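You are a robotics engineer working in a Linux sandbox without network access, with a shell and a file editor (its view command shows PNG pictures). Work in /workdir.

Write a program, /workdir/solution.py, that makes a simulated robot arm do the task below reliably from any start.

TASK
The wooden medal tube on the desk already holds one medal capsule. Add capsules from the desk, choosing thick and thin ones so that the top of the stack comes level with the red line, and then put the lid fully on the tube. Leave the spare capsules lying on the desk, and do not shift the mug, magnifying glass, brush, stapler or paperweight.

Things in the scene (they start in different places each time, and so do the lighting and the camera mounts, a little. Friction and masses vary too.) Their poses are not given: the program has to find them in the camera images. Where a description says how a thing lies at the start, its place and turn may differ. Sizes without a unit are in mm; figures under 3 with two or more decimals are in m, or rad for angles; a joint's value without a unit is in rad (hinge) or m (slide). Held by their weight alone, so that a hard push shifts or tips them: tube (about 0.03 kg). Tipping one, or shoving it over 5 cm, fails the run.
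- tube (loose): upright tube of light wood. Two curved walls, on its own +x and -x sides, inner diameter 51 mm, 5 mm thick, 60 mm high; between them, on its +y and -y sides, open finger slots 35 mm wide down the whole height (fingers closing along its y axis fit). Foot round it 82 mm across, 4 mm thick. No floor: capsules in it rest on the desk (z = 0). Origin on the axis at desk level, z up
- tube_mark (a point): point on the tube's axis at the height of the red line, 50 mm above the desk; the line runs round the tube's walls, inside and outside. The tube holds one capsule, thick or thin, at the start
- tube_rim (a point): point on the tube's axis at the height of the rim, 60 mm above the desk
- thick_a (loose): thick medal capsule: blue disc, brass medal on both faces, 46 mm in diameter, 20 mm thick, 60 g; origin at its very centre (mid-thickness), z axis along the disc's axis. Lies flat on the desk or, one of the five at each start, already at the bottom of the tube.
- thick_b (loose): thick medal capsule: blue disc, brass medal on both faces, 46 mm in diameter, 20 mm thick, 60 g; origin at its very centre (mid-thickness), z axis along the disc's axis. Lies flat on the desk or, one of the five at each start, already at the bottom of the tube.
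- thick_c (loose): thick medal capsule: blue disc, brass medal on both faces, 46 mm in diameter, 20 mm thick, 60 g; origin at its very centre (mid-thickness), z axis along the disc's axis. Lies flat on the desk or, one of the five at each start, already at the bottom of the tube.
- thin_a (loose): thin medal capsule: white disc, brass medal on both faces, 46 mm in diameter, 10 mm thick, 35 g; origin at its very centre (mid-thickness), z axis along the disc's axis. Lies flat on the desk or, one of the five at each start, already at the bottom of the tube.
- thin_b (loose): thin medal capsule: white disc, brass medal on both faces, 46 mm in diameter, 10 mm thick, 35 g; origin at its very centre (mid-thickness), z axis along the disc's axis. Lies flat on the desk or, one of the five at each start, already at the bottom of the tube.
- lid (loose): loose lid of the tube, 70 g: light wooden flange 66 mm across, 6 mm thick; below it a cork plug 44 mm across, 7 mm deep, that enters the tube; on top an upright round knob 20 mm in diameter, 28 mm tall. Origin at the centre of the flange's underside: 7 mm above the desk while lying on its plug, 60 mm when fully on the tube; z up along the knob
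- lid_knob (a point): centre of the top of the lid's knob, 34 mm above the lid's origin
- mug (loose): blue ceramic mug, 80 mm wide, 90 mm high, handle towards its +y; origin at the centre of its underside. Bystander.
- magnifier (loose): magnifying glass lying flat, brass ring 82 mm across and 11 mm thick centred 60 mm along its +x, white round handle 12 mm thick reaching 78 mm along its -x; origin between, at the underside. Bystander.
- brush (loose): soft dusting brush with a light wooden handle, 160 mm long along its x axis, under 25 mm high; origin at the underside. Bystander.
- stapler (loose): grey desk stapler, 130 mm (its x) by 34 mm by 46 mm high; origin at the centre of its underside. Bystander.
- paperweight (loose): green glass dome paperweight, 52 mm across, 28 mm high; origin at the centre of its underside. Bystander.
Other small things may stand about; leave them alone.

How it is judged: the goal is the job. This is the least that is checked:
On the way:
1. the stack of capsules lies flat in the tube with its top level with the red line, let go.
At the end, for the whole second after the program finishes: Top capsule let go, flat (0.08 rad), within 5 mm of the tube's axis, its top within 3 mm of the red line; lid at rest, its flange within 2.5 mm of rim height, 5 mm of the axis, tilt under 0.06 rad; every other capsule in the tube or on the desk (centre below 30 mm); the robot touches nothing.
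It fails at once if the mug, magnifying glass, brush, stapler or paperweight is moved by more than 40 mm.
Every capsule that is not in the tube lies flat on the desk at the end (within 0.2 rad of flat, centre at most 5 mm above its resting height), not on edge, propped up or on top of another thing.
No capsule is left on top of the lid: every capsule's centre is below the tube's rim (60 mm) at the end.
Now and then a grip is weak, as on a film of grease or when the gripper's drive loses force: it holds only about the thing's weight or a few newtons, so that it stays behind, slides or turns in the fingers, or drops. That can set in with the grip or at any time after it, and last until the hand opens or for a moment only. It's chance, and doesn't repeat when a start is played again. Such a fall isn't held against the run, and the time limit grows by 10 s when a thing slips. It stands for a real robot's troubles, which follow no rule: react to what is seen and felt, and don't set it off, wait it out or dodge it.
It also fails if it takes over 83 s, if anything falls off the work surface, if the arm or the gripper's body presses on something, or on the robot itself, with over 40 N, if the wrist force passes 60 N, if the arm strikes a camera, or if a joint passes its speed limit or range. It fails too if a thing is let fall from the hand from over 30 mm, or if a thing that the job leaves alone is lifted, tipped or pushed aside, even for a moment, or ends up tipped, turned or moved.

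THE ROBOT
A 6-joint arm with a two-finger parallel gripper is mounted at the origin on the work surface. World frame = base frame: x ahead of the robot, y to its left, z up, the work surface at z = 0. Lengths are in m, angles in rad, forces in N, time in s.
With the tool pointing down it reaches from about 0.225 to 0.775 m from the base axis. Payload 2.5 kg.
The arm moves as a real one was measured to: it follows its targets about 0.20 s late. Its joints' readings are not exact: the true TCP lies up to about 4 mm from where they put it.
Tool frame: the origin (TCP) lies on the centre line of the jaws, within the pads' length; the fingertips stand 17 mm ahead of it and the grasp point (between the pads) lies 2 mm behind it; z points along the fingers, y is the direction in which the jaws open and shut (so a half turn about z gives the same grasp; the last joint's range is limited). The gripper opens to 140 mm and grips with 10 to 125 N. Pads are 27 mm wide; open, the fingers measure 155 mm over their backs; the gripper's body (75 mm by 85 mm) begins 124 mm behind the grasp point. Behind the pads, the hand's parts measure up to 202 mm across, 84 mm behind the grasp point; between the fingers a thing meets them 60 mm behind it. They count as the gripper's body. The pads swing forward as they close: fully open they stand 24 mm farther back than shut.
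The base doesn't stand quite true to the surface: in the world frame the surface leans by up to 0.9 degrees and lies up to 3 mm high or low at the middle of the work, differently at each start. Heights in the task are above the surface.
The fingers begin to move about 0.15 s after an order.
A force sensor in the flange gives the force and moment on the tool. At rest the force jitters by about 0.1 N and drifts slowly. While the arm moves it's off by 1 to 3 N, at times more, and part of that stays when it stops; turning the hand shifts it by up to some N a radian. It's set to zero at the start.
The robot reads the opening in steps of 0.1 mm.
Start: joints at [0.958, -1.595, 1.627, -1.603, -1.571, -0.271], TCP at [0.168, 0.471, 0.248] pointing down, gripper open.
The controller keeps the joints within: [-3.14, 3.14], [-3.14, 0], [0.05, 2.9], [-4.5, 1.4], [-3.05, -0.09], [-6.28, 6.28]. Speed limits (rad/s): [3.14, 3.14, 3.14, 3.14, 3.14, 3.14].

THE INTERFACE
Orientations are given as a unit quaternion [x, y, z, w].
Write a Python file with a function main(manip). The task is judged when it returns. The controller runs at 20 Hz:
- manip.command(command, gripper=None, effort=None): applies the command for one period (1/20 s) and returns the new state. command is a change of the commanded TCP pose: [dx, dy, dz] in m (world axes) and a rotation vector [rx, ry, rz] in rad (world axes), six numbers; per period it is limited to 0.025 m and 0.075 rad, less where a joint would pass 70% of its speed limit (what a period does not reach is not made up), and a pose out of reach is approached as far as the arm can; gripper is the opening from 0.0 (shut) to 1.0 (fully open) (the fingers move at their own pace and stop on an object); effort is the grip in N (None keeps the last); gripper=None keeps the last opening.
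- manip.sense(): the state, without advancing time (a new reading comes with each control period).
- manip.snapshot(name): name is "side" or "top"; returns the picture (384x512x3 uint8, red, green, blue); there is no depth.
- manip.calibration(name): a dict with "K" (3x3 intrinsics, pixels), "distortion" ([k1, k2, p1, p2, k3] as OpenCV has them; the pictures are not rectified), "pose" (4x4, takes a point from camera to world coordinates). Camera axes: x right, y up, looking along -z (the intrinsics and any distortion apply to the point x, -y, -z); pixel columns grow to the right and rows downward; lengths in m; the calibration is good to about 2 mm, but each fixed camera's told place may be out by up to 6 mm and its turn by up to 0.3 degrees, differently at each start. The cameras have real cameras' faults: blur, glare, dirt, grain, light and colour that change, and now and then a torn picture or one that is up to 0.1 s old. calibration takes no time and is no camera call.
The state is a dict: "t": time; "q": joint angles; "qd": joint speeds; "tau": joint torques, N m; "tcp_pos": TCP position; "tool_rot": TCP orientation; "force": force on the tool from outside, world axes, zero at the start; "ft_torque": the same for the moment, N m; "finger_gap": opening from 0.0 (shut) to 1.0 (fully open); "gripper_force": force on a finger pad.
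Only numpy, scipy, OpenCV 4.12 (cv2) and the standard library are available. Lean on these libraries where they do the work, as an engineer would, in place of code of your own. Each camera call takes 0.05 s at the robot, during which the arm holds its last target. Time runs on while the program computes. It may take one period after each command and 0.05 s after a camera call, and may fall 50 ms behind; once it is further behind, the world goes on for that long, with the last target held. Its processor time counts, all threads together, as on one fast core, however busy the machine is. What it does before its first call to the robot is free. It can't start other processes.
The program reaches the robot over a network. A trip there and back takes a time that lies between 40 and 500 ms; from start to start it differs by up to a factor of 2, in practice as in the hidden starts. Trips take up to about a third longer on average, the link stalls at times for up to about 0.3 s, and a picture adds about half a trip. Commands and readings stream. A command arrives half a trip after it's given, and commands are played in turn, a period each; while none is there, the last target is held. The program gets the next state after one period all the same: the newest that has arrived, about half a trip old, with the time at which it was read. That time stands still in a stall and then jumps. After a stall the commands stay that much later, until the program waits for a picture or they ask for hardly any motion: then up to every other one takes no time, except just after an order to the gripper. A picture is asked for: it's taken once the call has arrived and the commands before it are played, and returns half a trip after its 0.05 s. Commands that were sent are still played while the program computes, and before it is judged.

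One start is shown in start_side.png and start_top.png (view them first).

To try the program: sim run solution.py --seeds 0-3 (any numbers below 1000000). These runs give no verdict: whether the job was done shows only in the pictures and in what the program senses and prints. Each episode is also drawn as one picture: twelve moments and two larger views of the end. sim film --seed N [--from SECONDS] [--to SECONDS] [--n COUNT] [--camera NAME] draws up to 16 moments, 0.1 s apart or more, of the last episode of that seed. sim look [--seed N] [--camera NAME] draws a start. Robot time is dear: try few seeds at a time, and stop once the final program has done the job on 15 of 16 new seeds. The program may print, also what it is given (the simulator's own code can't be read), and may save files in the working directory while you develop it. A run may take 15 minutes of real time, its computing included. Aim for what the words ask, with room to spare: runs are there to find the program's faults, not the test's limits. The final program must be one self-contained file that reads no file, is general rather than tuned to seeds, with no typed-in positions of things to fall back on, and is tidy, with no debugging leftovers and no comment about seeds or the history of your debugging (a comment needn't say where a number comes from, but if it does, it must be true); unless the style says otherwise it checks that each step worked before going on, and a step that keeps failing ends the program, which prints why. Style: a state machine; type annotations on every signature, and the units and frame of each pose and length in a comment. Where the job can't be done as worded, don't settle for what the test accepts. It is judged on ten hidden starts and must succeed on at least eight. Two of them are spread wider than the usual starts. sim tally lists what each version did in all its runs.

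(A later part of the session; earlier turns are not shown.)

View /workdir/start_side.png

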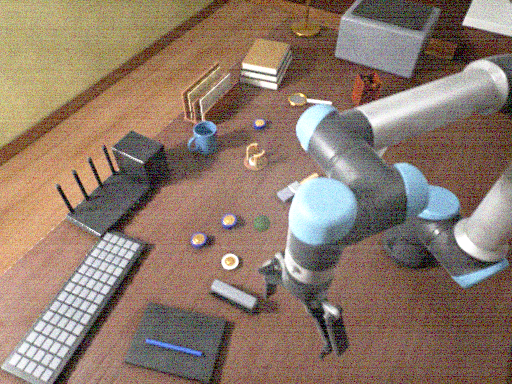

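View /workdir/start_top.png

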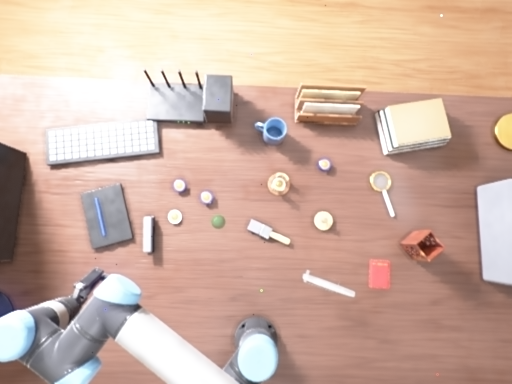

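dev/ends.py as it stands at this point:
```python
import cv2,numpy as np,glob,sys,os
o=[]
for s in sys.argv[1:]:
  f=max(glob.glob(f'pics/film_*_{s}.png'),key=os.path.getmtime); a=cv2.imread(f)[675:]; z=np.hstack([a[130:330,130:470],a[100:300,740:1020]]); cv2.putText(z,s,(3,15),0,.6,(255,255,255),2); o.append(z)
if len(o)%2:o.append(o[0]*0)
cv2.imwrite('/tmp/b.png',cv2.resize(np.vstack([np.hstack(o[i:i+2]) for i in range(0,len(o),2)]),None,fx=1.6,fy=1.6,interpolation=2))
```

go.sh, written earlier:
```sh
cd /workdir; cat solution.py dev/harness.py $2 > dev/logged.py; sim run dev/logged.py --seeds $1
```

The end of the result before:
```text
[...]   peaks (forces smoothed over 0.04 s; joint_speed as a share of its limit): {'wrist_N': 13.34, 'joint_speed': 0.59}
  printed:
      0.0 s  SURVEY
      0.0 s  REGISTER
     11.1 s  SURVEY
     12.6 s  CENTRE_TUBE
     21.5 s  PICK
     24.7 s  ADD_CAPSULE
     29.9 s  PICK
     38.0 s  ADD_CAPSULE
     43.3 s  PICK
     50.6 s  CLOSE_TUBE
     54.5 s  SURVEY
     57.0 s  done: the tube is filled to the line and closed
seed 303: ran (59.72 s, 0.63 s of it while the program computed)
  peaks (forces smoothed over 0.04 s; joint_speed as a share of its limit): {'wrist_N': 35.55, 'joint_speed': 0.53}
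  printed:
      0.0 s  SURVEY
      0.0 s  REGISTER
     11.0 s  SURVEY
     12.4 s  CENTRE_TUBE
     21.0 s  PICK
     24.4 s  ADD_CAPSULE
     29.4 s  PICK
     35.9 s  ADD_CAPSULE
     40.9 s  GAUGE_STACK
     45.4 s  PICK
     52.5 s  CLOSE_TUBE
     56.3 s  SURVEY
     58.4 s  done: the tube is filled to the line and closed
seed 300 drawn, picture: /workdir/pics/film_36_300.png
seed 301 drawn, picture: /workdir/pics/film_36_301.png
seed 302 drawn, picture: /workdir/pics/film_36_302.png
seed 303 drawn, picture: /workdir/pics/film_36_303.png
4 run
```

```bash
cd /workdir && python3 dev/ends.py 300 301 302 303
```

View /tmp/b.png

View /workdir/pics/film_36_303.png

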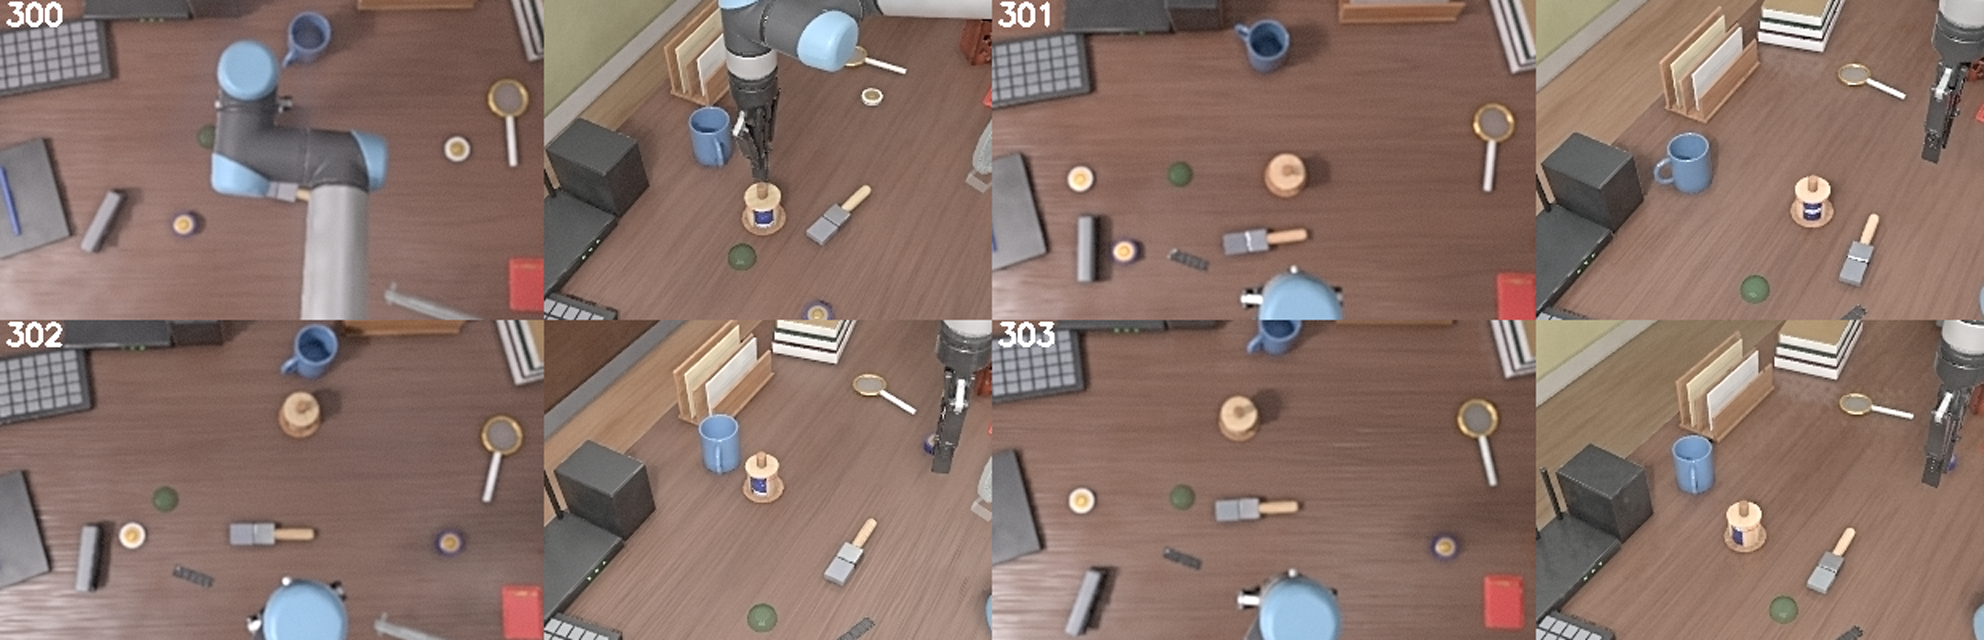

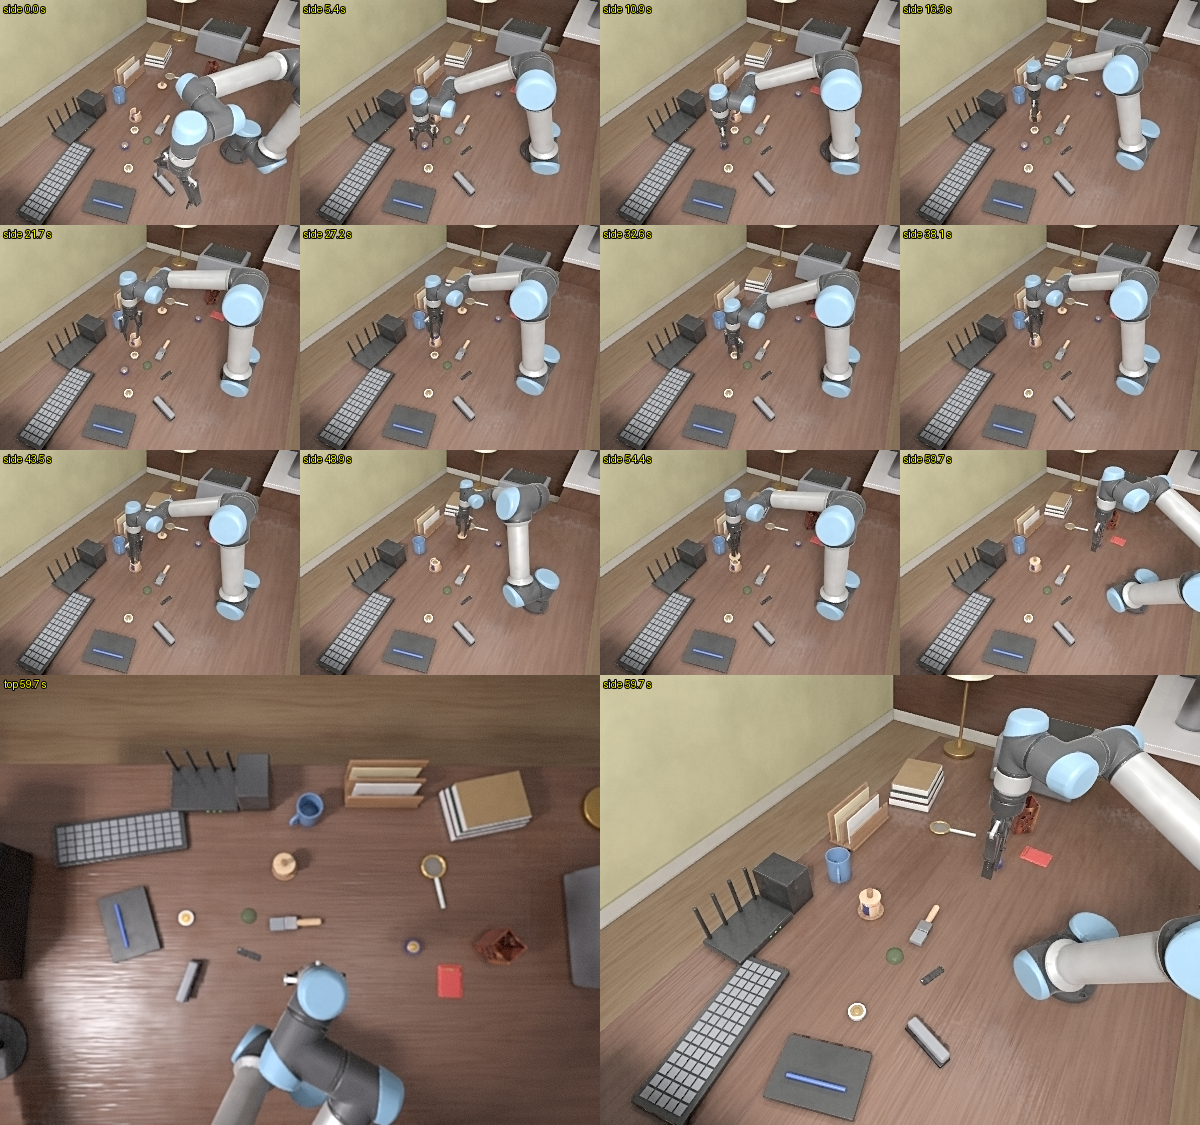

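```bash
cd /workdir && sim film --seed 303 --from 37.5 --to 41 --n 16 --camera side; sim film --seed 300 --from 51 --to 54 --n 16 --camera side; sim tally | tail -15; cat dev/go.sh
```

```text
picture: /workdir/pics/part_3_303.png
picture: /workdir/pics/part_4_300.png
versions 1-1: 9 runs
version 2, dev/mech.py: 1 runs, on seeds 0; peak wrist force 44 N, highest fall 0 mm, largest shift of a thing to be left alone 0 mm
version 3, dev/logged.py: 2 runs, on seeds 0-1; peak wrist force 20 N, highest fall 0 mm, largest shift of a thing to be left alone 0 mm
version 4, dev/logged.py: 4 runs, on seeds 2-5; peak wrist force 22 N, highest fall 0 mm, largest shift of a thing to be left alone 0 mm
version 5, dev/logged.py: 1 runs, on seeds 6; peak wrist force 15 N, highest fall 15 mm, largest shift of a thing to be left alone 0 mm
version 6, dev/logged.py: 1 runs, on seeds 7; peak wrist force 16 N, highest fall 0 mm, largest shift of a thing to be left alone 0 mm
version 7, dev/logged.py: 1 runs, on seeds 8; peak wrist force 18 N, highest fall 64 mm, largest shift of a thing to be left alone 0 mm
version 8, dev/logged.py: 2 runs, on seeds 9-10; peak wrist force 15 N, highest fall 84 mm, largest shift of a thing to be left alone 0 mm
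version 9, dev/logged.py: 1 runs, on seeds 11; peak wrist force 30 N, highest fall 70 mm, largest shift of a thing to be left alone 0 mm
version 10, dev/logged.py: 6 runs, on seeds 11,113,116,138,181,197; peak wrist force 77 N, highest fall 1 mm, largest shift of a thing to be left alone 0 mm
version 11, dev/logged.py: 2 runs, on seeds 116,181; peak wrist force 21 N, highest fall 0 mm, largest shift of a thing to be left alone 0 mm
version 12, dev/logged.py: 2 runs, on seeds 116,181; peak wrist force 16 N, highest fall 0 mm, largest shift of a thing to be left alone 0 mm
version 13, solution.py as it stands: 4 runs, on seeds 300-303; peak wrist force 36 N, highest fall 0 mm, largest shift of a thing to be left alone 0 mm
cd /workdir; cat solution.py dev/harness.py $2 > dev/logged.py; sim run dev/logged.py --seeds $1
```

View /workdir/pics/part_3_303.png

View /workdir/pics/part_4_300.png

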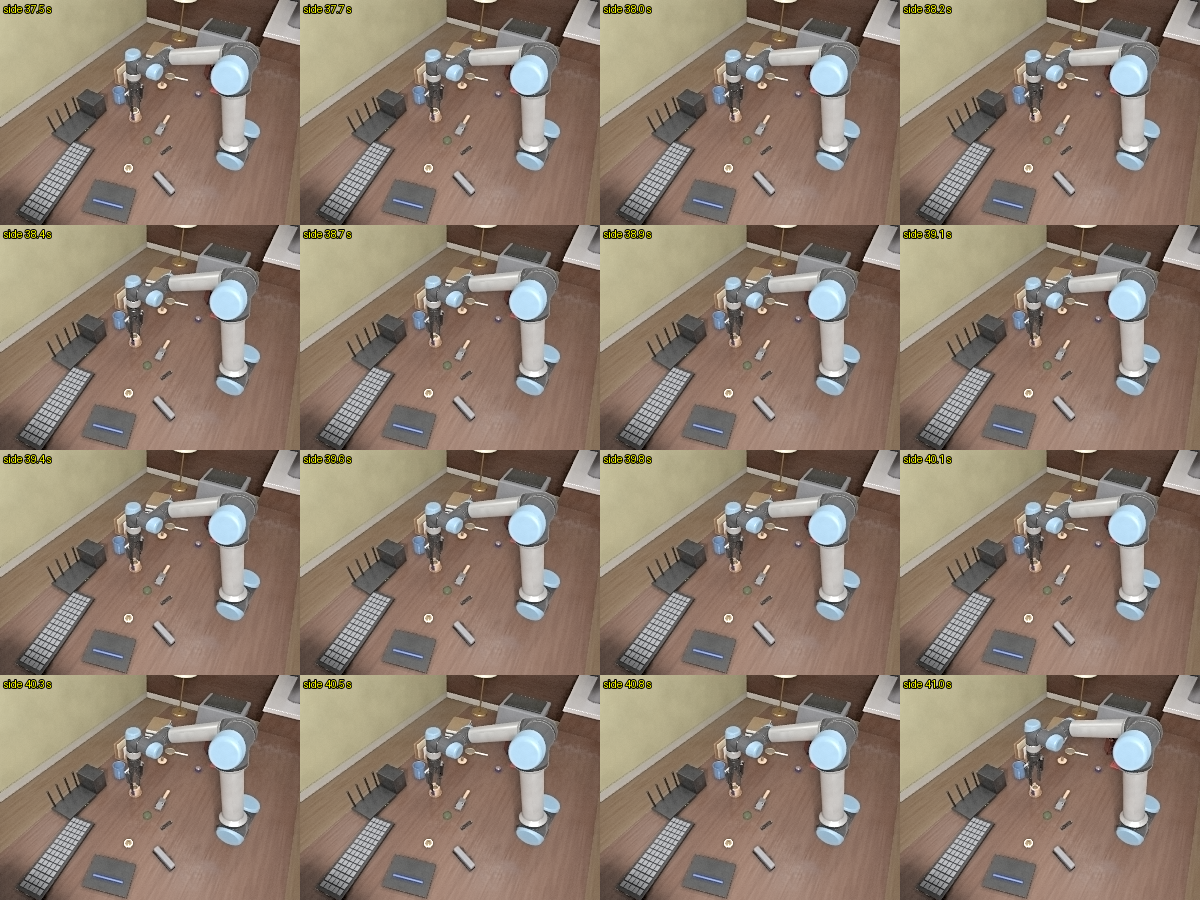

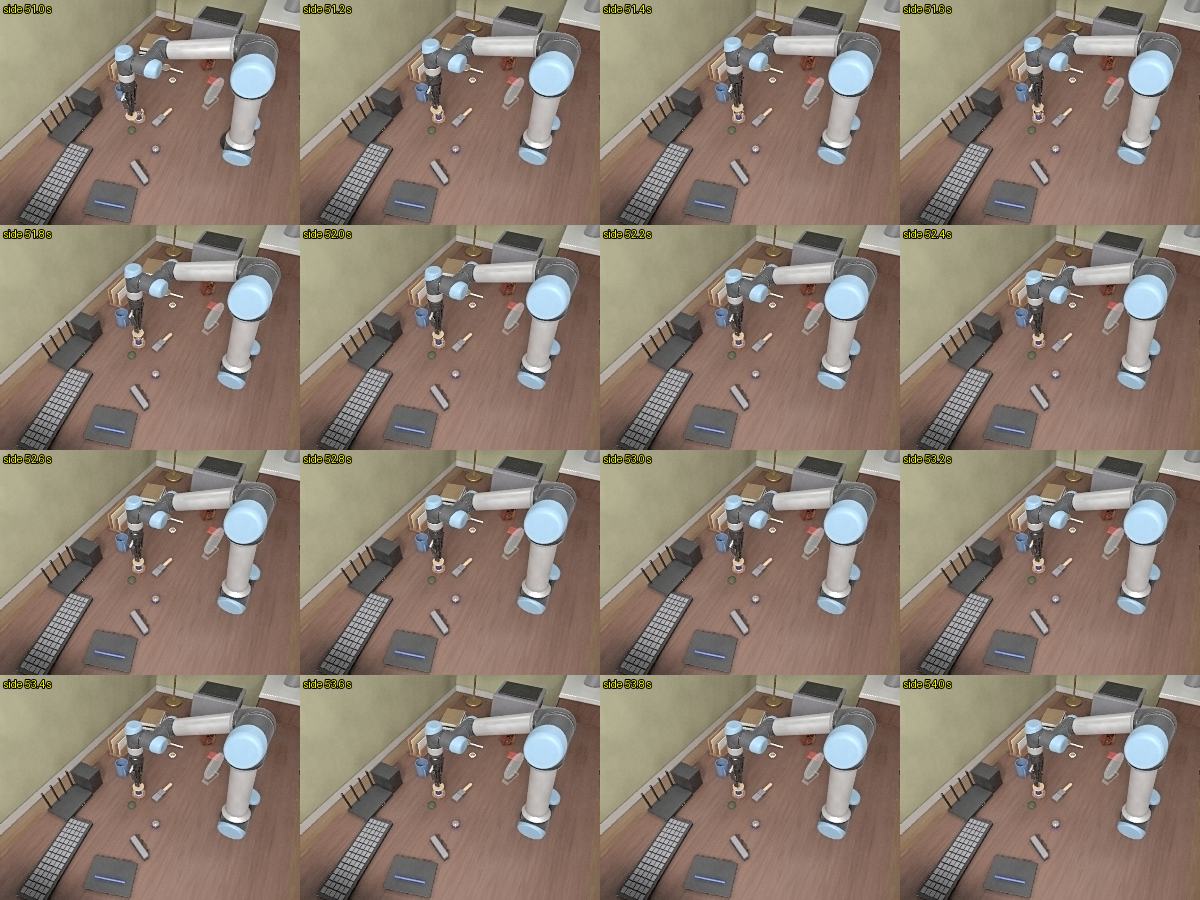

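```bash
cd /workdir && cat dev/harness.py; cat dev/plot.py dev/dump.py; sh dev/go.sh 300,303 2>&1 | tail -120
```

```text

# ---- development harness
import pickle as _pk
class _Log:
    def __init__(s,m): s.m=m; s.log=[]; s.pics=[]; s.job=None
    def sense(s): return s.m.sense()
    def calibration(s,n): return s.m.calibration(n)
    def snapshot(s,n):
        p=s.m.snapshot(n); s.pics.append((s.m.sense()['t'],n,p)); return p
    def command(s,*a):
        st=s.m.command(*a); A=s.job.arm; s.log.append(dict(st,cp=A.target+a[0][:3],g=A.opening)); return st
def _wrap(cls,name,fn):
    old=getattr(cls,name)
    def new(self,*a,**k):
        r=old(self,*a,**k); fn(self,r,*a); return r
    setattr(cls,name,new)
_mm=lambda x:np.round(np.asarray(x,float)*1e3,1).tolist()
def _sv(j,r):
    print('      tube',_mm(j.tube.xy),'yaw %.1f'%np.degrees(j.tube_yaw),'off',_mm(j.offset.at(j.tube.xy)),'spot',None if j.tube_spot is None else _mm(j.tube_spot),'stack',_mm(j.stack),j.stack_sure,[(c.kind.name[:5],round(c.score,2)) for c in j.capsules],j.lid and (round(j.lid.score,2),_mm(j.lid.xy-j.tube.xy)))
_wrap(Job,'survey',_sv)
_wrap(Trend,'learn',lambda t,r,xy,v:print('      learn',_mm(xy),_mm(v)))
_wrap(Job,'centre',lambda j,r,g:print('      centred',g.thing.kind.name,_mm(r),'open',_mm(g.opening),'merit',_mm(g.merit),'shift',_mm(g.shift),g.turn_low,'gap',_mm(j.arm.gap),'F %.1f'%j.arm.state['gripper_force']))
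_wrap(Job,'let_go',lambda j,r,k,z:print('      release height',_mm(z-j.held_z(k,j.arm.target[:2],0))))
def main(manip):
    C={n+'_'+k:np.array(v) for n in('top','side') for k,v in manip.calibration(n).items()}
    L=_Log(manip); j=L.job=Job(L)
    try: j.run()
    finally:
        key='%05d'%(abs(hash(float(j.top.centre[0])))%100000); print('file',key)
        _pk.dump((L.log,L.pics,C),open(f'/workdir/data/r{key}.pk','wb'))
import pickle,sys,numpy as np,cv2
from scipy.spatial.transform import Rotation as R
L,P,C=pickle.load(open(f'data/r{sys.argv[1]}.pk','rb'))
t0,t1=map(float,sys.argv[2:4]); L=[l for l in L if t0<=l['t']<=t1]
W=1900; im=np.full((1000,W,3),255,np.uint8); t=np.array([l['t'] for l in L]); X=(t-t0)/(t1-t0)*W
for s in range(int(t0),int(t1)+1):
    x=int((s-t0)/(t1-t0)*W); cv2.line(im,(x,0),(x,1000),(220,)*3); cv2.putText(im,str(s),(x,995),0,.4,(0,0,0))
def pl(v,y0,k,c): cv2.polylines(im,[np.column_stack([X,y0-np.array(v)*k]).astype(np.int32)],False,c,1,cv2.LINE_AA)
pl([l['cp'][2] for l in L],520,1800,(255,150,150)); pl([l['tcp_pos'][2] for l in L],520,1800,(255,0,0))
pl([l['tcp_pos'][1] for l in L],640,250,(0,150,0)); pl([l['finger_gap']*140 for l in L],850,1.5,(0,0,0)); pl([l['gripper_force'] for l in L],850,3,(200,0,200))
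pl([l['force'][2] for l in L],950,5,(0,0,255)); y=np.unwrap([np.arctan2(*R.from_quat(l['tool_rot']).apply([0,1,0])[1::-1]) for l in L]); pl(y,640,35,(0,150,255))
cv2.imwrite('/tmp/a.png',im)
import pickle,sys,numpy as np
L,P,C=pickle.load(open(f'data/r{sys.argv[1]}.pk','rb')); np.set_printoptions(precision=2,suppress=True)
for l in L[::int(sys.argv[4])]:
    if float(sys.argv[2])<=l['t']<=float(sys.argv[3]): print('%.2f c%.1f z%.1f'%(l['t'],l['cp'][2]*1e3,l['tcp_pos'][2]*1e3),l['force'],l['ft_torque'],'%.1f %.1f'%(l['finger_gap']*140,l['gripper_force']))
seed 300: ran (58.66 s, 0.56 s of it while the program computed)
  peaks (forces smoothed over 0.04 s; joint_speed as a share of its limit): {'wrist_N': 17.52, 'joint_speed': 0.56}
  printed:
      0.0 s  SURVEY
          tube [549.5, 85.5] yaw 0.0 off [0.0, 0.0] spot None stack 10.0 True [('thin ', 0.93), ('thick', 0.9), ('thick', 0.9), ('thick', 0.89)] (0.87, [-8.1, 336.9])
      0.0 s  REGISTER
          learn [650.1, 293.7] -1.6
          centred thick capsule [650.1, 293.7] open 82.8 merit 30.4 shift [0.0, 0.0] True gap 45.1 F 12.2
          release height -0.0
     11.2 s  SURVEY
          learn [646.9, 297.3] [3.2, -3.7]
          tube [548.4, 83.5] yaw 36.3 off [3.0, -3.4] spot None stack 10.0 True [('thin ', 0.93), ('thick', 0.9), ('thick', 0.89), ('thick', 0.89)] (0.86, [-6.9, 338.9])
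     12.8 s  CENTRE_TUBE
          learn [551.4, 80.0] -2.1
          centred tube [551.4, 80.0] open 77.0 merit 19.9 shift [0.0, 0.0] True gap 60.9 F 12.1
          release height -0.1
     22.1 s  PICK
     25.0 s  ADD_CAPSULE
          release height 7.8
     31.0 s  PICK
          learn [539.6, -196.0] -2.8
          centred thick capsule [539.6, -196.0] open 64.7 merit 21.4 shift [0.0, 0.0] True gap 45.1 F 12.2
     38.2 s  ADD_CAPSULE
          release height 30.0
     43.5 s  PICK
          learn [544.6, 418.8] -1.8
          centred lid [544.6, 418.8] open 36.0 merit 20.0 shift [0.0, 0.0] True gap 18.6 F 11.6
     50.8 s  CLOSE_TUBE
          release height 53.1
     54.7 s  SURVEY
          tube [548.4, 83.5] yaw 36.3 off [3.0, -3.4] spot [551.4, 80.0] stack 50.0 True [('thin ', 0.94), ('thick', 0.91)] (0.0, [0.0, 0.0])
     57.3 s  done: the tube is filled to the line and closed
    file 27584
seed 303: ran (54.19 s, 0.57 s of it while the program computed)
  peaks (forces smoothed over 0.04 s; joint_speed as a share of its limit): {'wrist_N': 17.33, 'joint_speed': 0.53}
  printed:
      0.0 s  SURVEY
          tube [605.5, 70.6] yaw 0.0 off [0.0, 0.0] spot None stack 20.0 True [('thin ', 0.93), ('thin ', 0.92), ('thick', 0.9), ('thick', 0.88)] (0.91, [-3.6, -351.9])
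      0.0 s  REGISTER
          learn [535.3, 280.0] -4.4
          centred thick capsule [535.3, 280.0] open 82.6 merit 30.3 shift [0.0, 0.0] True gap 45.1 F 12.1
          release height -0.1
     10.9 s  SURVEY
          learn [537.8, 281.1] [-2.5, -1.1]
          tube [603.3, 70.6] yaw -16.6 off [-2.4, -1.0] spot None stack 20.0 True [('thin ', 0.93), ('thin ', 0.92), ('thick', 0.9), ('thick', 0.88)] (0.91, [-1.4, -351.9])
     12.3 s  CENTRE_TUBE
          learn [601.0, 69.6] -4.2
          centred tube [601.0, 69.6] open 77.0 merit 17.9 shift [0.0, 0.0] True gap 60.9 F 11.9
          release height -0.1
     20.8 s  PICK
     24.3 s  ADD_CAPSULE
          release height 20.3
     29.2 s  PICK
          learn [549.2, 158.0] -4.0
          centred thin capsule [549.2, 158.0] open 62.0 merit 20.0 shift [0.0, 0.0] True gap 44.8 F 11.9
     34.9 s  ADD_CAPSULE
          release height 40.1
     39.8 s  PICK
          learn [599.7, -282.2] -3.2
          centred lid [599.7, -282.2] open 39.9 merit 22.0 shift [0.0, 0.0] True gap 18.6 F 11.6
     46.6 s  CLOSE_TUBE
          release height 52.8
     50.5 s  SURVEY
          tube [603.3, 70.6] yaw -16.6 off [-2.4, -1.0] spot [601.0, 69.6] stack 50.0 True [('thin ', 0.94), ('thick', 0.89)] (0.0, [0.0, 0.0])
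     52.9 s  done: the tube is filled to the line and closed
    file 61216
seed 300 drawn, picture: /workdir/pics/film_38_300.png
seed 303 drawn, picture: /workdir/pics/film_38_303.png
2 run
```

```bash
cd /workdir && sim run solution.py --seeds 304-307 2>&1 | tail -120; python3 dev/ends.py 304 305 306 307
```

View /tmp/b.png

```text
seed 304: ran (56.28 s, 0.47 s of it while the program computed)
  peaks (forces smoothed over 0.04 s; joint_speed as a share of its limit): {'wrist_N': 17.66, 'joint_speed': 0.58}
  printed:
      0.0 s  SURVEY
      0.0 s  REGISTER
     11.6 s  SURVEY
     13.0 s  CENTRE_TUBE
     21.6 s  PICK
     24.7 s  ADD_CAPSULE
     29.8 s  PICK
     36.6 s  ADD_CAPSULE
     41.6 s  PICK
     49.1 s  CLOSE_TUBE
     52.8 s  SURVEY
     54.9 s  done: the tube is filled to the line and closed
seed 305: ran (59.63 s, 0.62 s of it while the program computed)
  peaks (forces smoothed over 0.04 s; joint_speed as a share of its limit): {'wrist_N': 18.1, 'joint_speed': 0.57}
  printed:
      0.0 s  SURVEY
      0.0 s  REGISTER
     14.2 s  SURVEY
     15.3 s  CENTRE_TUBE
     24.2 s  PICK
     27.4 s  ADD_CAPSULE
     33.0 s  PICK
     40.7 s  ADD_CAPSULE
     45.5 s  PICK
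     52.5 s  CLOSE_TUBE
     56.0 s  SURVEY
     58.3 s  done: the tube is filled to the line and closed
seed 306: ran (68.03 s, 0.83 s of it while the program computed)
  peaks (forces smoothed over 0.04 s; joint_speed as a share of its limit): {'wrist_N': 15.0, 'joint_speed': 0.57}
  printed:
      0.0 s  SURVEY
      0.0 s  REGISTER
     11.1 s  SURVEY
     12.3 s  CENTRE_TUBE
     22.0 s  PICK
     25.2 s  PICK failed: the thin capsule slipped out of the hand
     26.2 s  SURVEY
     27.5 s  PICK
     35.9 s  ADD_CAPSULE
     41.3 s  PICK
     48.8 s  ADD_CAPSULE
     54.2 s  PICK
     60.6 s  CLOSE_TUBE
     64.6 s  SURVEY
     66.7 s  done: the tube is filled to the line and closed
seed 307: ran (57.06 s, 0.48 s of it while the program computed)
  peaks (forces smoothed over 0.04 s; joint_speed as a share of its limit): {'wrist_N': 14.98, 'joint_speed': 0.56}
  printed:
      0.0 s  SURVEY
      0.0 s  REGISTER
     10.3 s  SURVEY
     11.8 s  CENTRE_TUBE
     20.5 s  PICK
     23.2 s  ADD_CAPSULE
     28.4 s  PICK
     37.0 s  ADD_CAPSULE
     42.4 s  PICK
     50.0 s  CLOSE_TUBE
     53.9 s  SURVEY
     55.7 s  done: the tube is filled to the line and closed
seed 304 drawn, picture: /workdir/pics/film_42_304.png
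seed 305 drawn, picture: /workdir/pics/film_42_305.png
seed 306 drawn, picture: /workdir/pics/film_42_306.png
seed 307 drawn, picture: /workdir/pics/film_42_307.png
4 run
```

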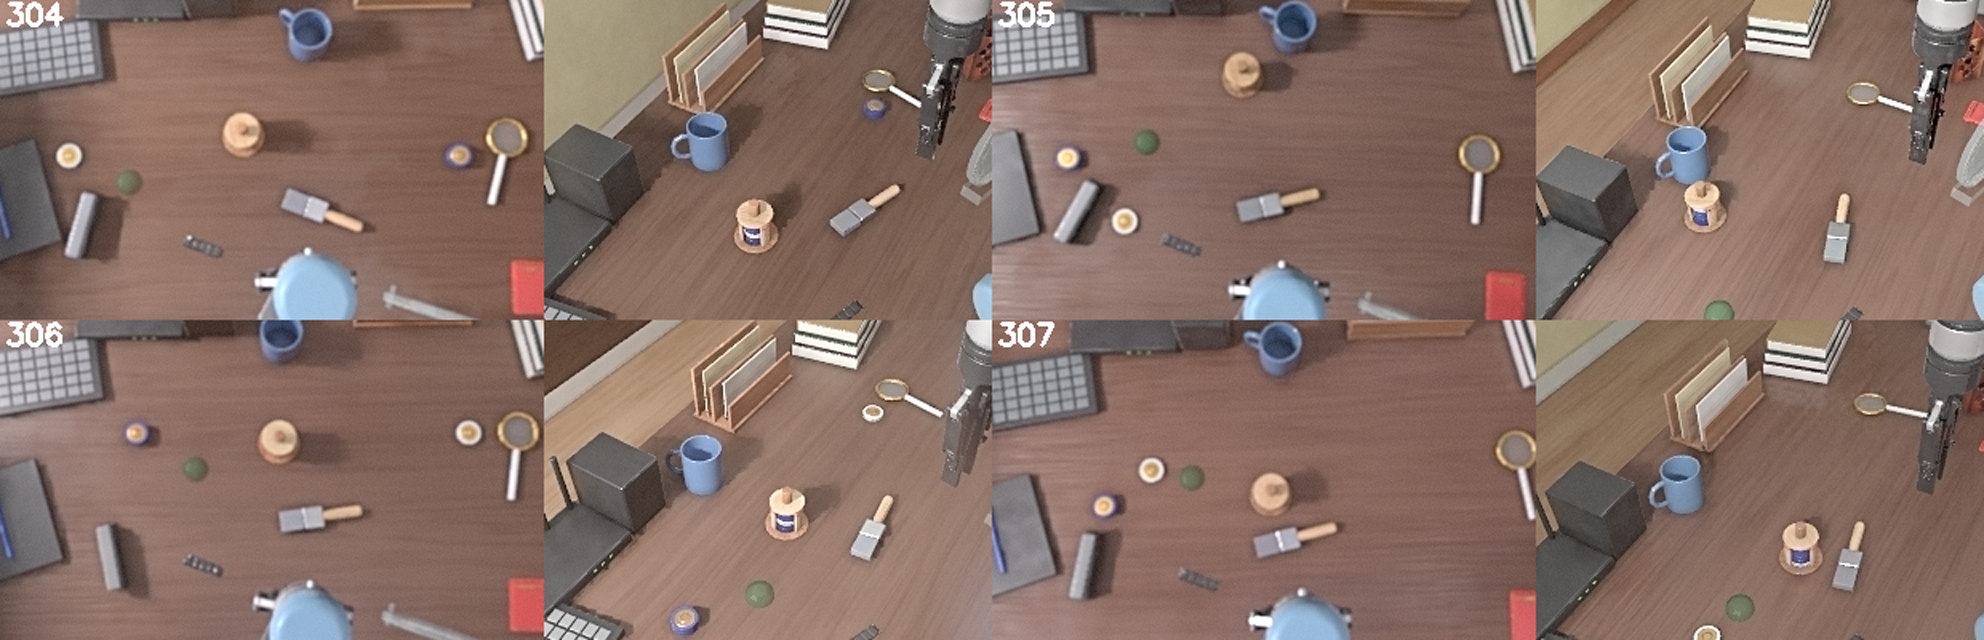

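```bash
cd /workdir && sim run solution.py --seeds 308-311 2>&1 | tail -120; python3 dev/ends.py 308 309 310 311
```

View /tmp/b.png

```text
seed 308: ran (59.87 s, 0.52 s of it while the program computed)
  peaks (forces smoothed over 0.04 s; joint_speed as a share of its limit): {'wrist_N': 16.19, 'joint_speed': 0.58}
  printed:
      0.0 s  SURVEY
      0.0 s  REGISTER
     12.7 s  SURVEY
     13.9 s  CENTRE_TUBE
     22.8 s  PICK
     26.1 s  ADD_CAPSULE
     31.6 s  PICK
     38.9 s  ADD_CAPSULE
     44.4 s  PICK
     52.7 s  CLOSE_TUBE
     56.7 s  SURVEY
     58.5 s  done: the tube is filled to the line and closed
seed 309: ran (54.14 s, 0.53 s of it while the program computed)
  peaks (forces smoothed over 0.04 s; joint_speed as a share of its limit): {'wrist_N': 18.27, 'joint_speed': 0.45}
  printed:
      0.0 s  SURVEY
      0.0 s  REGISTER
     10.3 s  SURVEY
     11.7 s  CENTRE_TUBE
     20.5 s  PICK
     23.2 s  ADD_CAPSULE
     28.4 s  PICK
     35.4 s  ADD_CAPSULE
     40.3 s  PICK
     47.2 s  CLOSE_TUBE
     51.0 s  SURVEY
     52.8 s  done: the tube is filled to the line and closed
seed 310: ran (57.85 s, 0.55 s of it while the program computed)
  peaks (forces smoothed over 0.04 s; joint_speed as a share of its limit): {'wrist_N': 18.22, 'joint_speed': 0.45}
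  printed:
      0.0 s  SURVEY
      0.0 s  REGISTER
     12.2 s  SURVEY
     13.7 s  CENTRE_TUBE
     23.4 s  PICK
     26.1 s  ADD_CAPSULE
     31.5 s  PICK
     38.7 s  ADD_CAPSULE
     43.8 s  PICK
     50.7 s  CLOSE_TUBE
     54.4 s  SURVEY
     56.5 s  done: the tube is filled to the line and closed
seed 311: ran (68.76 s, 0.57 s of it while the program computed)
  peaks (forces smoothed over 0.04 s; joint_speed as a share of its limit): {'wrist_N': 38.5, 'joint_speed': 0.51}
  printed:
      0.0 s  SURVEY
      0.0 s  REGISTER
     10.7 s  SURVEY
     12.1 s  CENTRE_TUBE
     21.1 s  PICK
     24.0 s  ADD_CAPSULE
     30.6 s  GAUGE_STACK
     36.4 s  PICK
     44.6 s  ADD_CAPSULE
     49.7 s  PICK
     56.7 s  CLOSE_TUBE
     60.1 s  SURVEY
     61.0 s  GAUGE_LID
     67.4 s  done: the tube is filled to the line and closed
seed 308 drawn, picture: /workdir/pics/film_46_308.png
seed 309 drawn, picture: /workdir/pics/film_46_309.png
seed 310 drawn, picture: /workdir/pics/film_46_310.png
seed 311 drawn, picture: /workdir/pics/film_46_311.png
4 run
```

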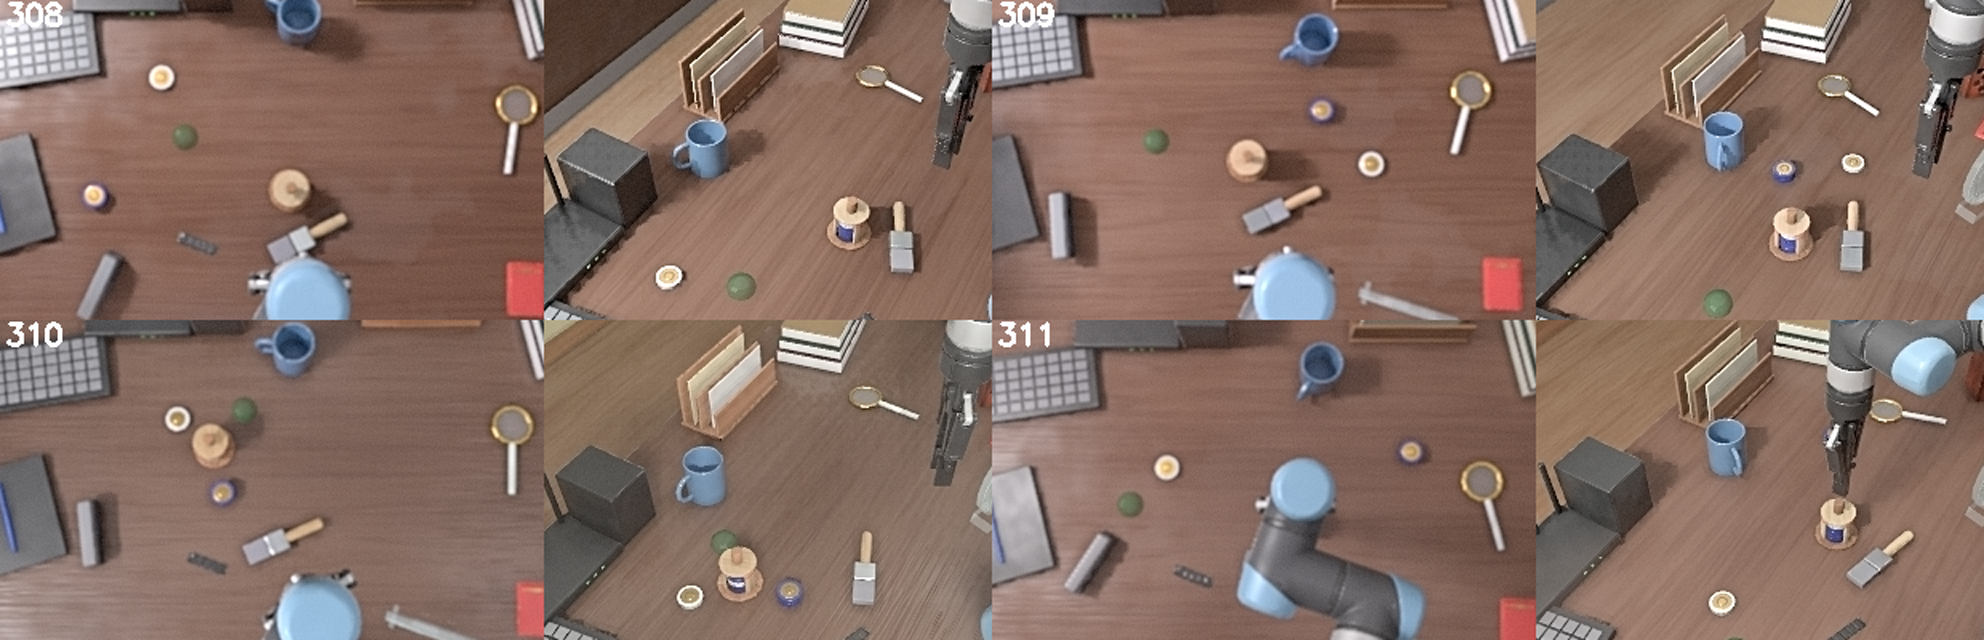

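```bash
cd /workdir && sh dev/go.sh 311 2>&1 | tail -50
```

```bash
cd /workdir && sim run solution.py --seeds 312-315 2>&1 | tail -120; python3 dev/ends.py 312 313 314 315
```

View /tmp/b.png

```text
seed 311: ran (56.35 s, 0.58 s of it while the program computed)
  peaks (forces smoothed over 0.04 s; joint_speed as a share of its limit): {'wrist_N': 14.75, 'joint_speed': 0.53}
  printed:
      0.0 s  SURVEY
          tube [447.8, -2.5] yaw 0.0 off [0.0, 0.0] spot None stack 20.0 True [('thin ', 0.94), ('thin ', 0.94), ('thick', 0.92), ('thick', 0.91)] (0.88, [65.2, -137.6])
      0.0 s  REGISTER
          learn [632.4, 113.3] -1.3
          centred thick capsule [632.4, 113.3] open 82.2 merit 30.1 shift [0.0, 0.0] True gap 45.1 F 12.2
          release height -0.0
     10.5 s  SURVEY
          learn [638.0, 120.0] [-5.6, -6.7]
          tube [445.6, -2.2] yaw 15.3 off [-5.4, -6.4] spot None stack 20.0 True [('thin ', 0.94), ('thin ', 0.94), ('thick', 0.93), ('thick', 0.91)] (0.88, [67.5, -137.9])
     11.9 s  CENTRE_TUBE
          learn [440.2, -8.6] -0.2
          centred tube [440.2, -8.6] open 77.0 merit 20.0 shift [0.0, 0.0] True gap 61.1 F 11.7
          release height 0.1
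     20.9 s  PICK
     23.7 s  ADD_CAPSULE
          release height 20.1
     29.1 s  PICK
          learn [539.4, 239.0] -2.5
          centred thin capsule [539.4, 239.0] open 62.0 merit 18.7 shift [0.0, 0.0] False gap 44.8 F 12.0
     37.3 s  ADD_CAPSULE
          release height 40.0
     42.8 s  PICK
          learn [507.7, -146.5] 0.7
          centred lid [507.7, -146.5] open 36.0 merit 20.0 shift [0.0, 0.0] True gap 18.6 F 11.6
     49.6 s  CLOSE_TUBE
          release height 52.9
     53.0 s  SURVEY
          tube [445.6, -2.2] yaw 15.3 off [-5.4, -6.4] spot [440.2, -8.6] stack 50.0 True [('thin ', 0.94), ('thick', 0.92)] (0.0, [0.0, 0.0])
     55.0 s  done: the tube is filled to the line and closed
    file 50208
seed 311 drawn, picture: /workdir/pics/film_47_311.png
1 run
```

```text
seed 312: ran (59.68 s, 0.49 s of it while the program computed)
  peaks (forces smoothed over 0.04 s; joint_speed as a share of its limit): {'wrist_N': 17.07, 'joint_speed': 0.58}
  printed:
      0.0 s  SURVEY
      0.0 s  REGISTER
     11.7 s  SURVEY
     12.8 s  CENTRE_TUBE
     21.9 s  PICK
     25.4 s  ADD_CAPSULE
     31.0 s  PICK
     38.9 s  ADD_CAPSULE
     45.5 s  PICK
     52.6 s  CLOSE_TUBE
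     56.3 s  SURVEY
     58.3 s  done: the tube is filled to the line and closed
seed 313: ran (57.98 s, 0.58 s of it while the program computed)
  peaks (forces smoothed over 0.04 s; joint_speed as a share of its limit): {'wrist_N': 16.8, 'joint_speed': 0.47}
  printed:
      0.0 s  SURVEY
      0.0 s  REGISTER
     11.3 s  SURVEY
     12.8 s  CENTRE_TUBE
     22.9 s  PICK
     26.0 s  ADD_CAPSULE
     31.9 s  PICK
     38.9 s  ADD_CAPSULE
     44.1 s  PICK
     51.1 s  CLOSE_TUBE
     54.8 s  SURVEY
     56.6 s  done: the tube is filled to the line and closed
seed 314: ran (65.44 s, 0.79 s of it while the program computed)
  peaks (forces smoothed over 0.04 s; joint_speed as a share of its limit): {'wrist_N': 18.1, 'joint_speed': 0.58}
  printed:
      0.0 s  SURVEY
      0.0 s  REGISTER
     10.5 s  SURVEY
     11.8 s  CENTRE_TUBE
     20.3 s  PICK
     23.2 s  ADD_CAPSULE
     28.4 s  PICK
     36.0 s  PICK failed: the thick capsule slipped out of the hand
     36.9 s  SURVEY
     38.1 s  PICK
     46.1 s  ADD_CAPSULE
     51.2 s  PICK
     58.3 s  CLOSE_TUBE
     62.0 s  SURVEY
     64.1 s  done: the tube is filled to the line and closed
seed 315: ran (58.06 s, 0.58 s of it while the program computed)
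  peaks (forces smoothed over 0.04 s; joint_speed as a share of its limit): {'wrist_N': 16.54, 'joint_speed': 0.59}
  printed:
      0.0 s  SURVEY
      0.0 s  REGISTER
     11.6 s  SURVEY
     12.9 s  CENTRE_TUBE
     22.0 s  PICK
     25.4 s  ADD_CAPSULE
     31.6 s  PICK
     38.5 s  ADD_CAPSULE
     43.6 s  PICK
     50.7 s  CLOSE_TUBE
     54.4 s  SURVEY
     56.7 s  done: the tube is filled to the line and closed
seed 312 drawn, picture: /workdir/pics/film_51_312.png
seed 313 drawn, picture: /workdir/pics/film_51_313.png
seed 314 drawn, picture: /workdir/pics/film_51_314.png
seed 315 drawn, picture: /workdir/pics/film_51_315.png
4 run
```

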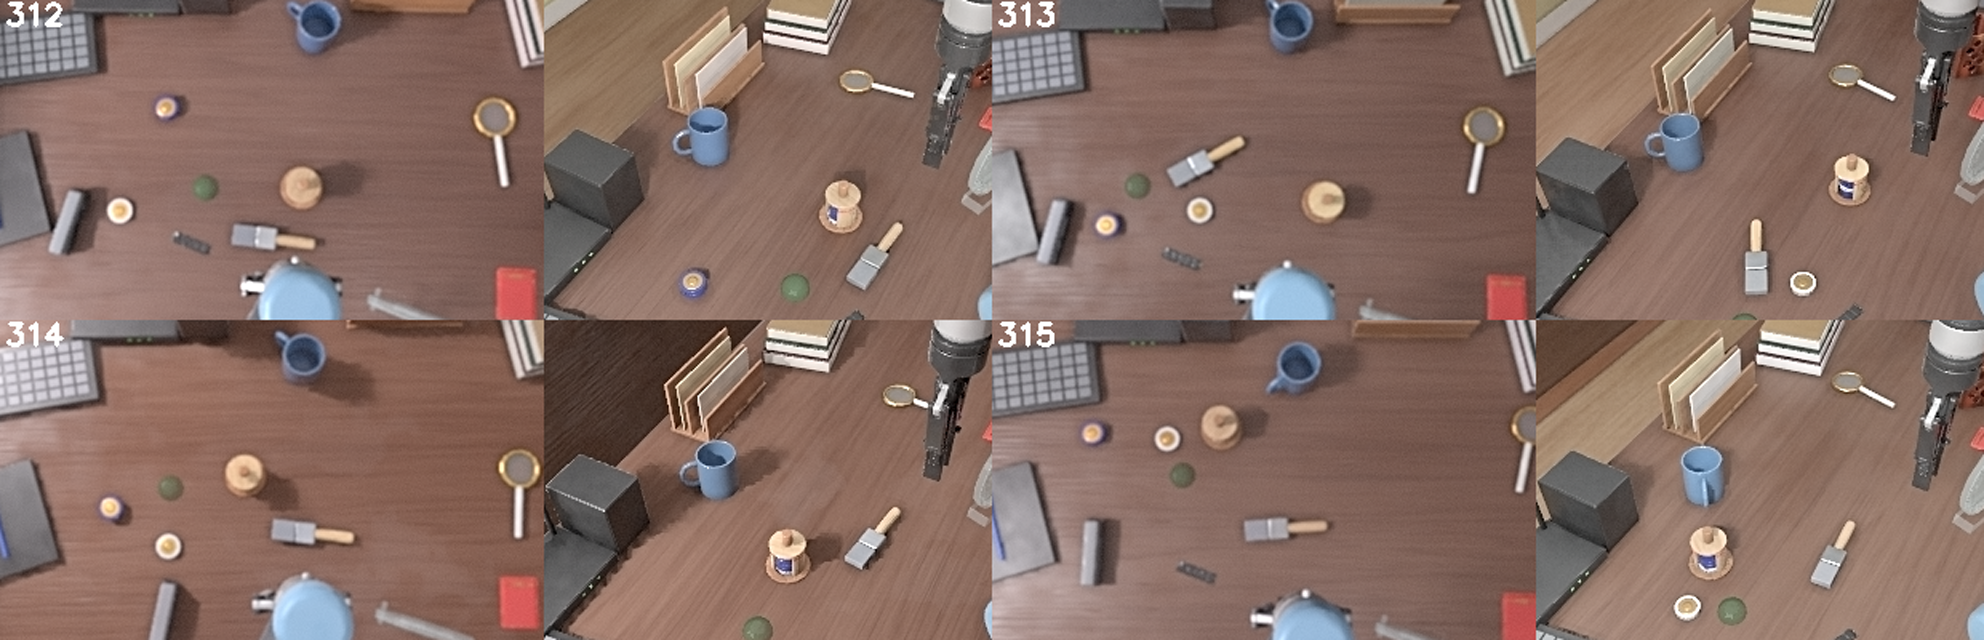

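```bash
cd /workdir && sim tally | tail -5; grep -nEi 'seed|debug|open\(|pickle|TODO' solution.py; wc -l solution.py
```

```text
version 10, dev/logged.py: 6 runs, on seeds 11,113,116,138,181,197; peak wrist force 77 N, highest fall 1 mm, largest shift of a thing to be left alone 0 mm
version 11, dev/logged.py: 2 runs, on seeds 116,181; peak wrist force 21 N, highest fall 0 mm, largest shift of a thing to be left alone 0 mm
version 12, dev/logged.py: 2 runs, on seeds 116,181; peak wrist force 16 N, highest fall 0 mm, largest shift of a thing to be left alone 0 mm
version 13, solution.py as it stands: 16 runs, on seeds 300-315; peak wrist force 38 N, highest fall 0 mm, largest shift of a thing to be left alone 0 mm
version 14, dev/logged.py: 3 runs, on seeds 300,303,311; peak wrist force 18 N, highest fall 0 mm, largest shift of a thing to be left alone 0 mm
1047 solution.py
```

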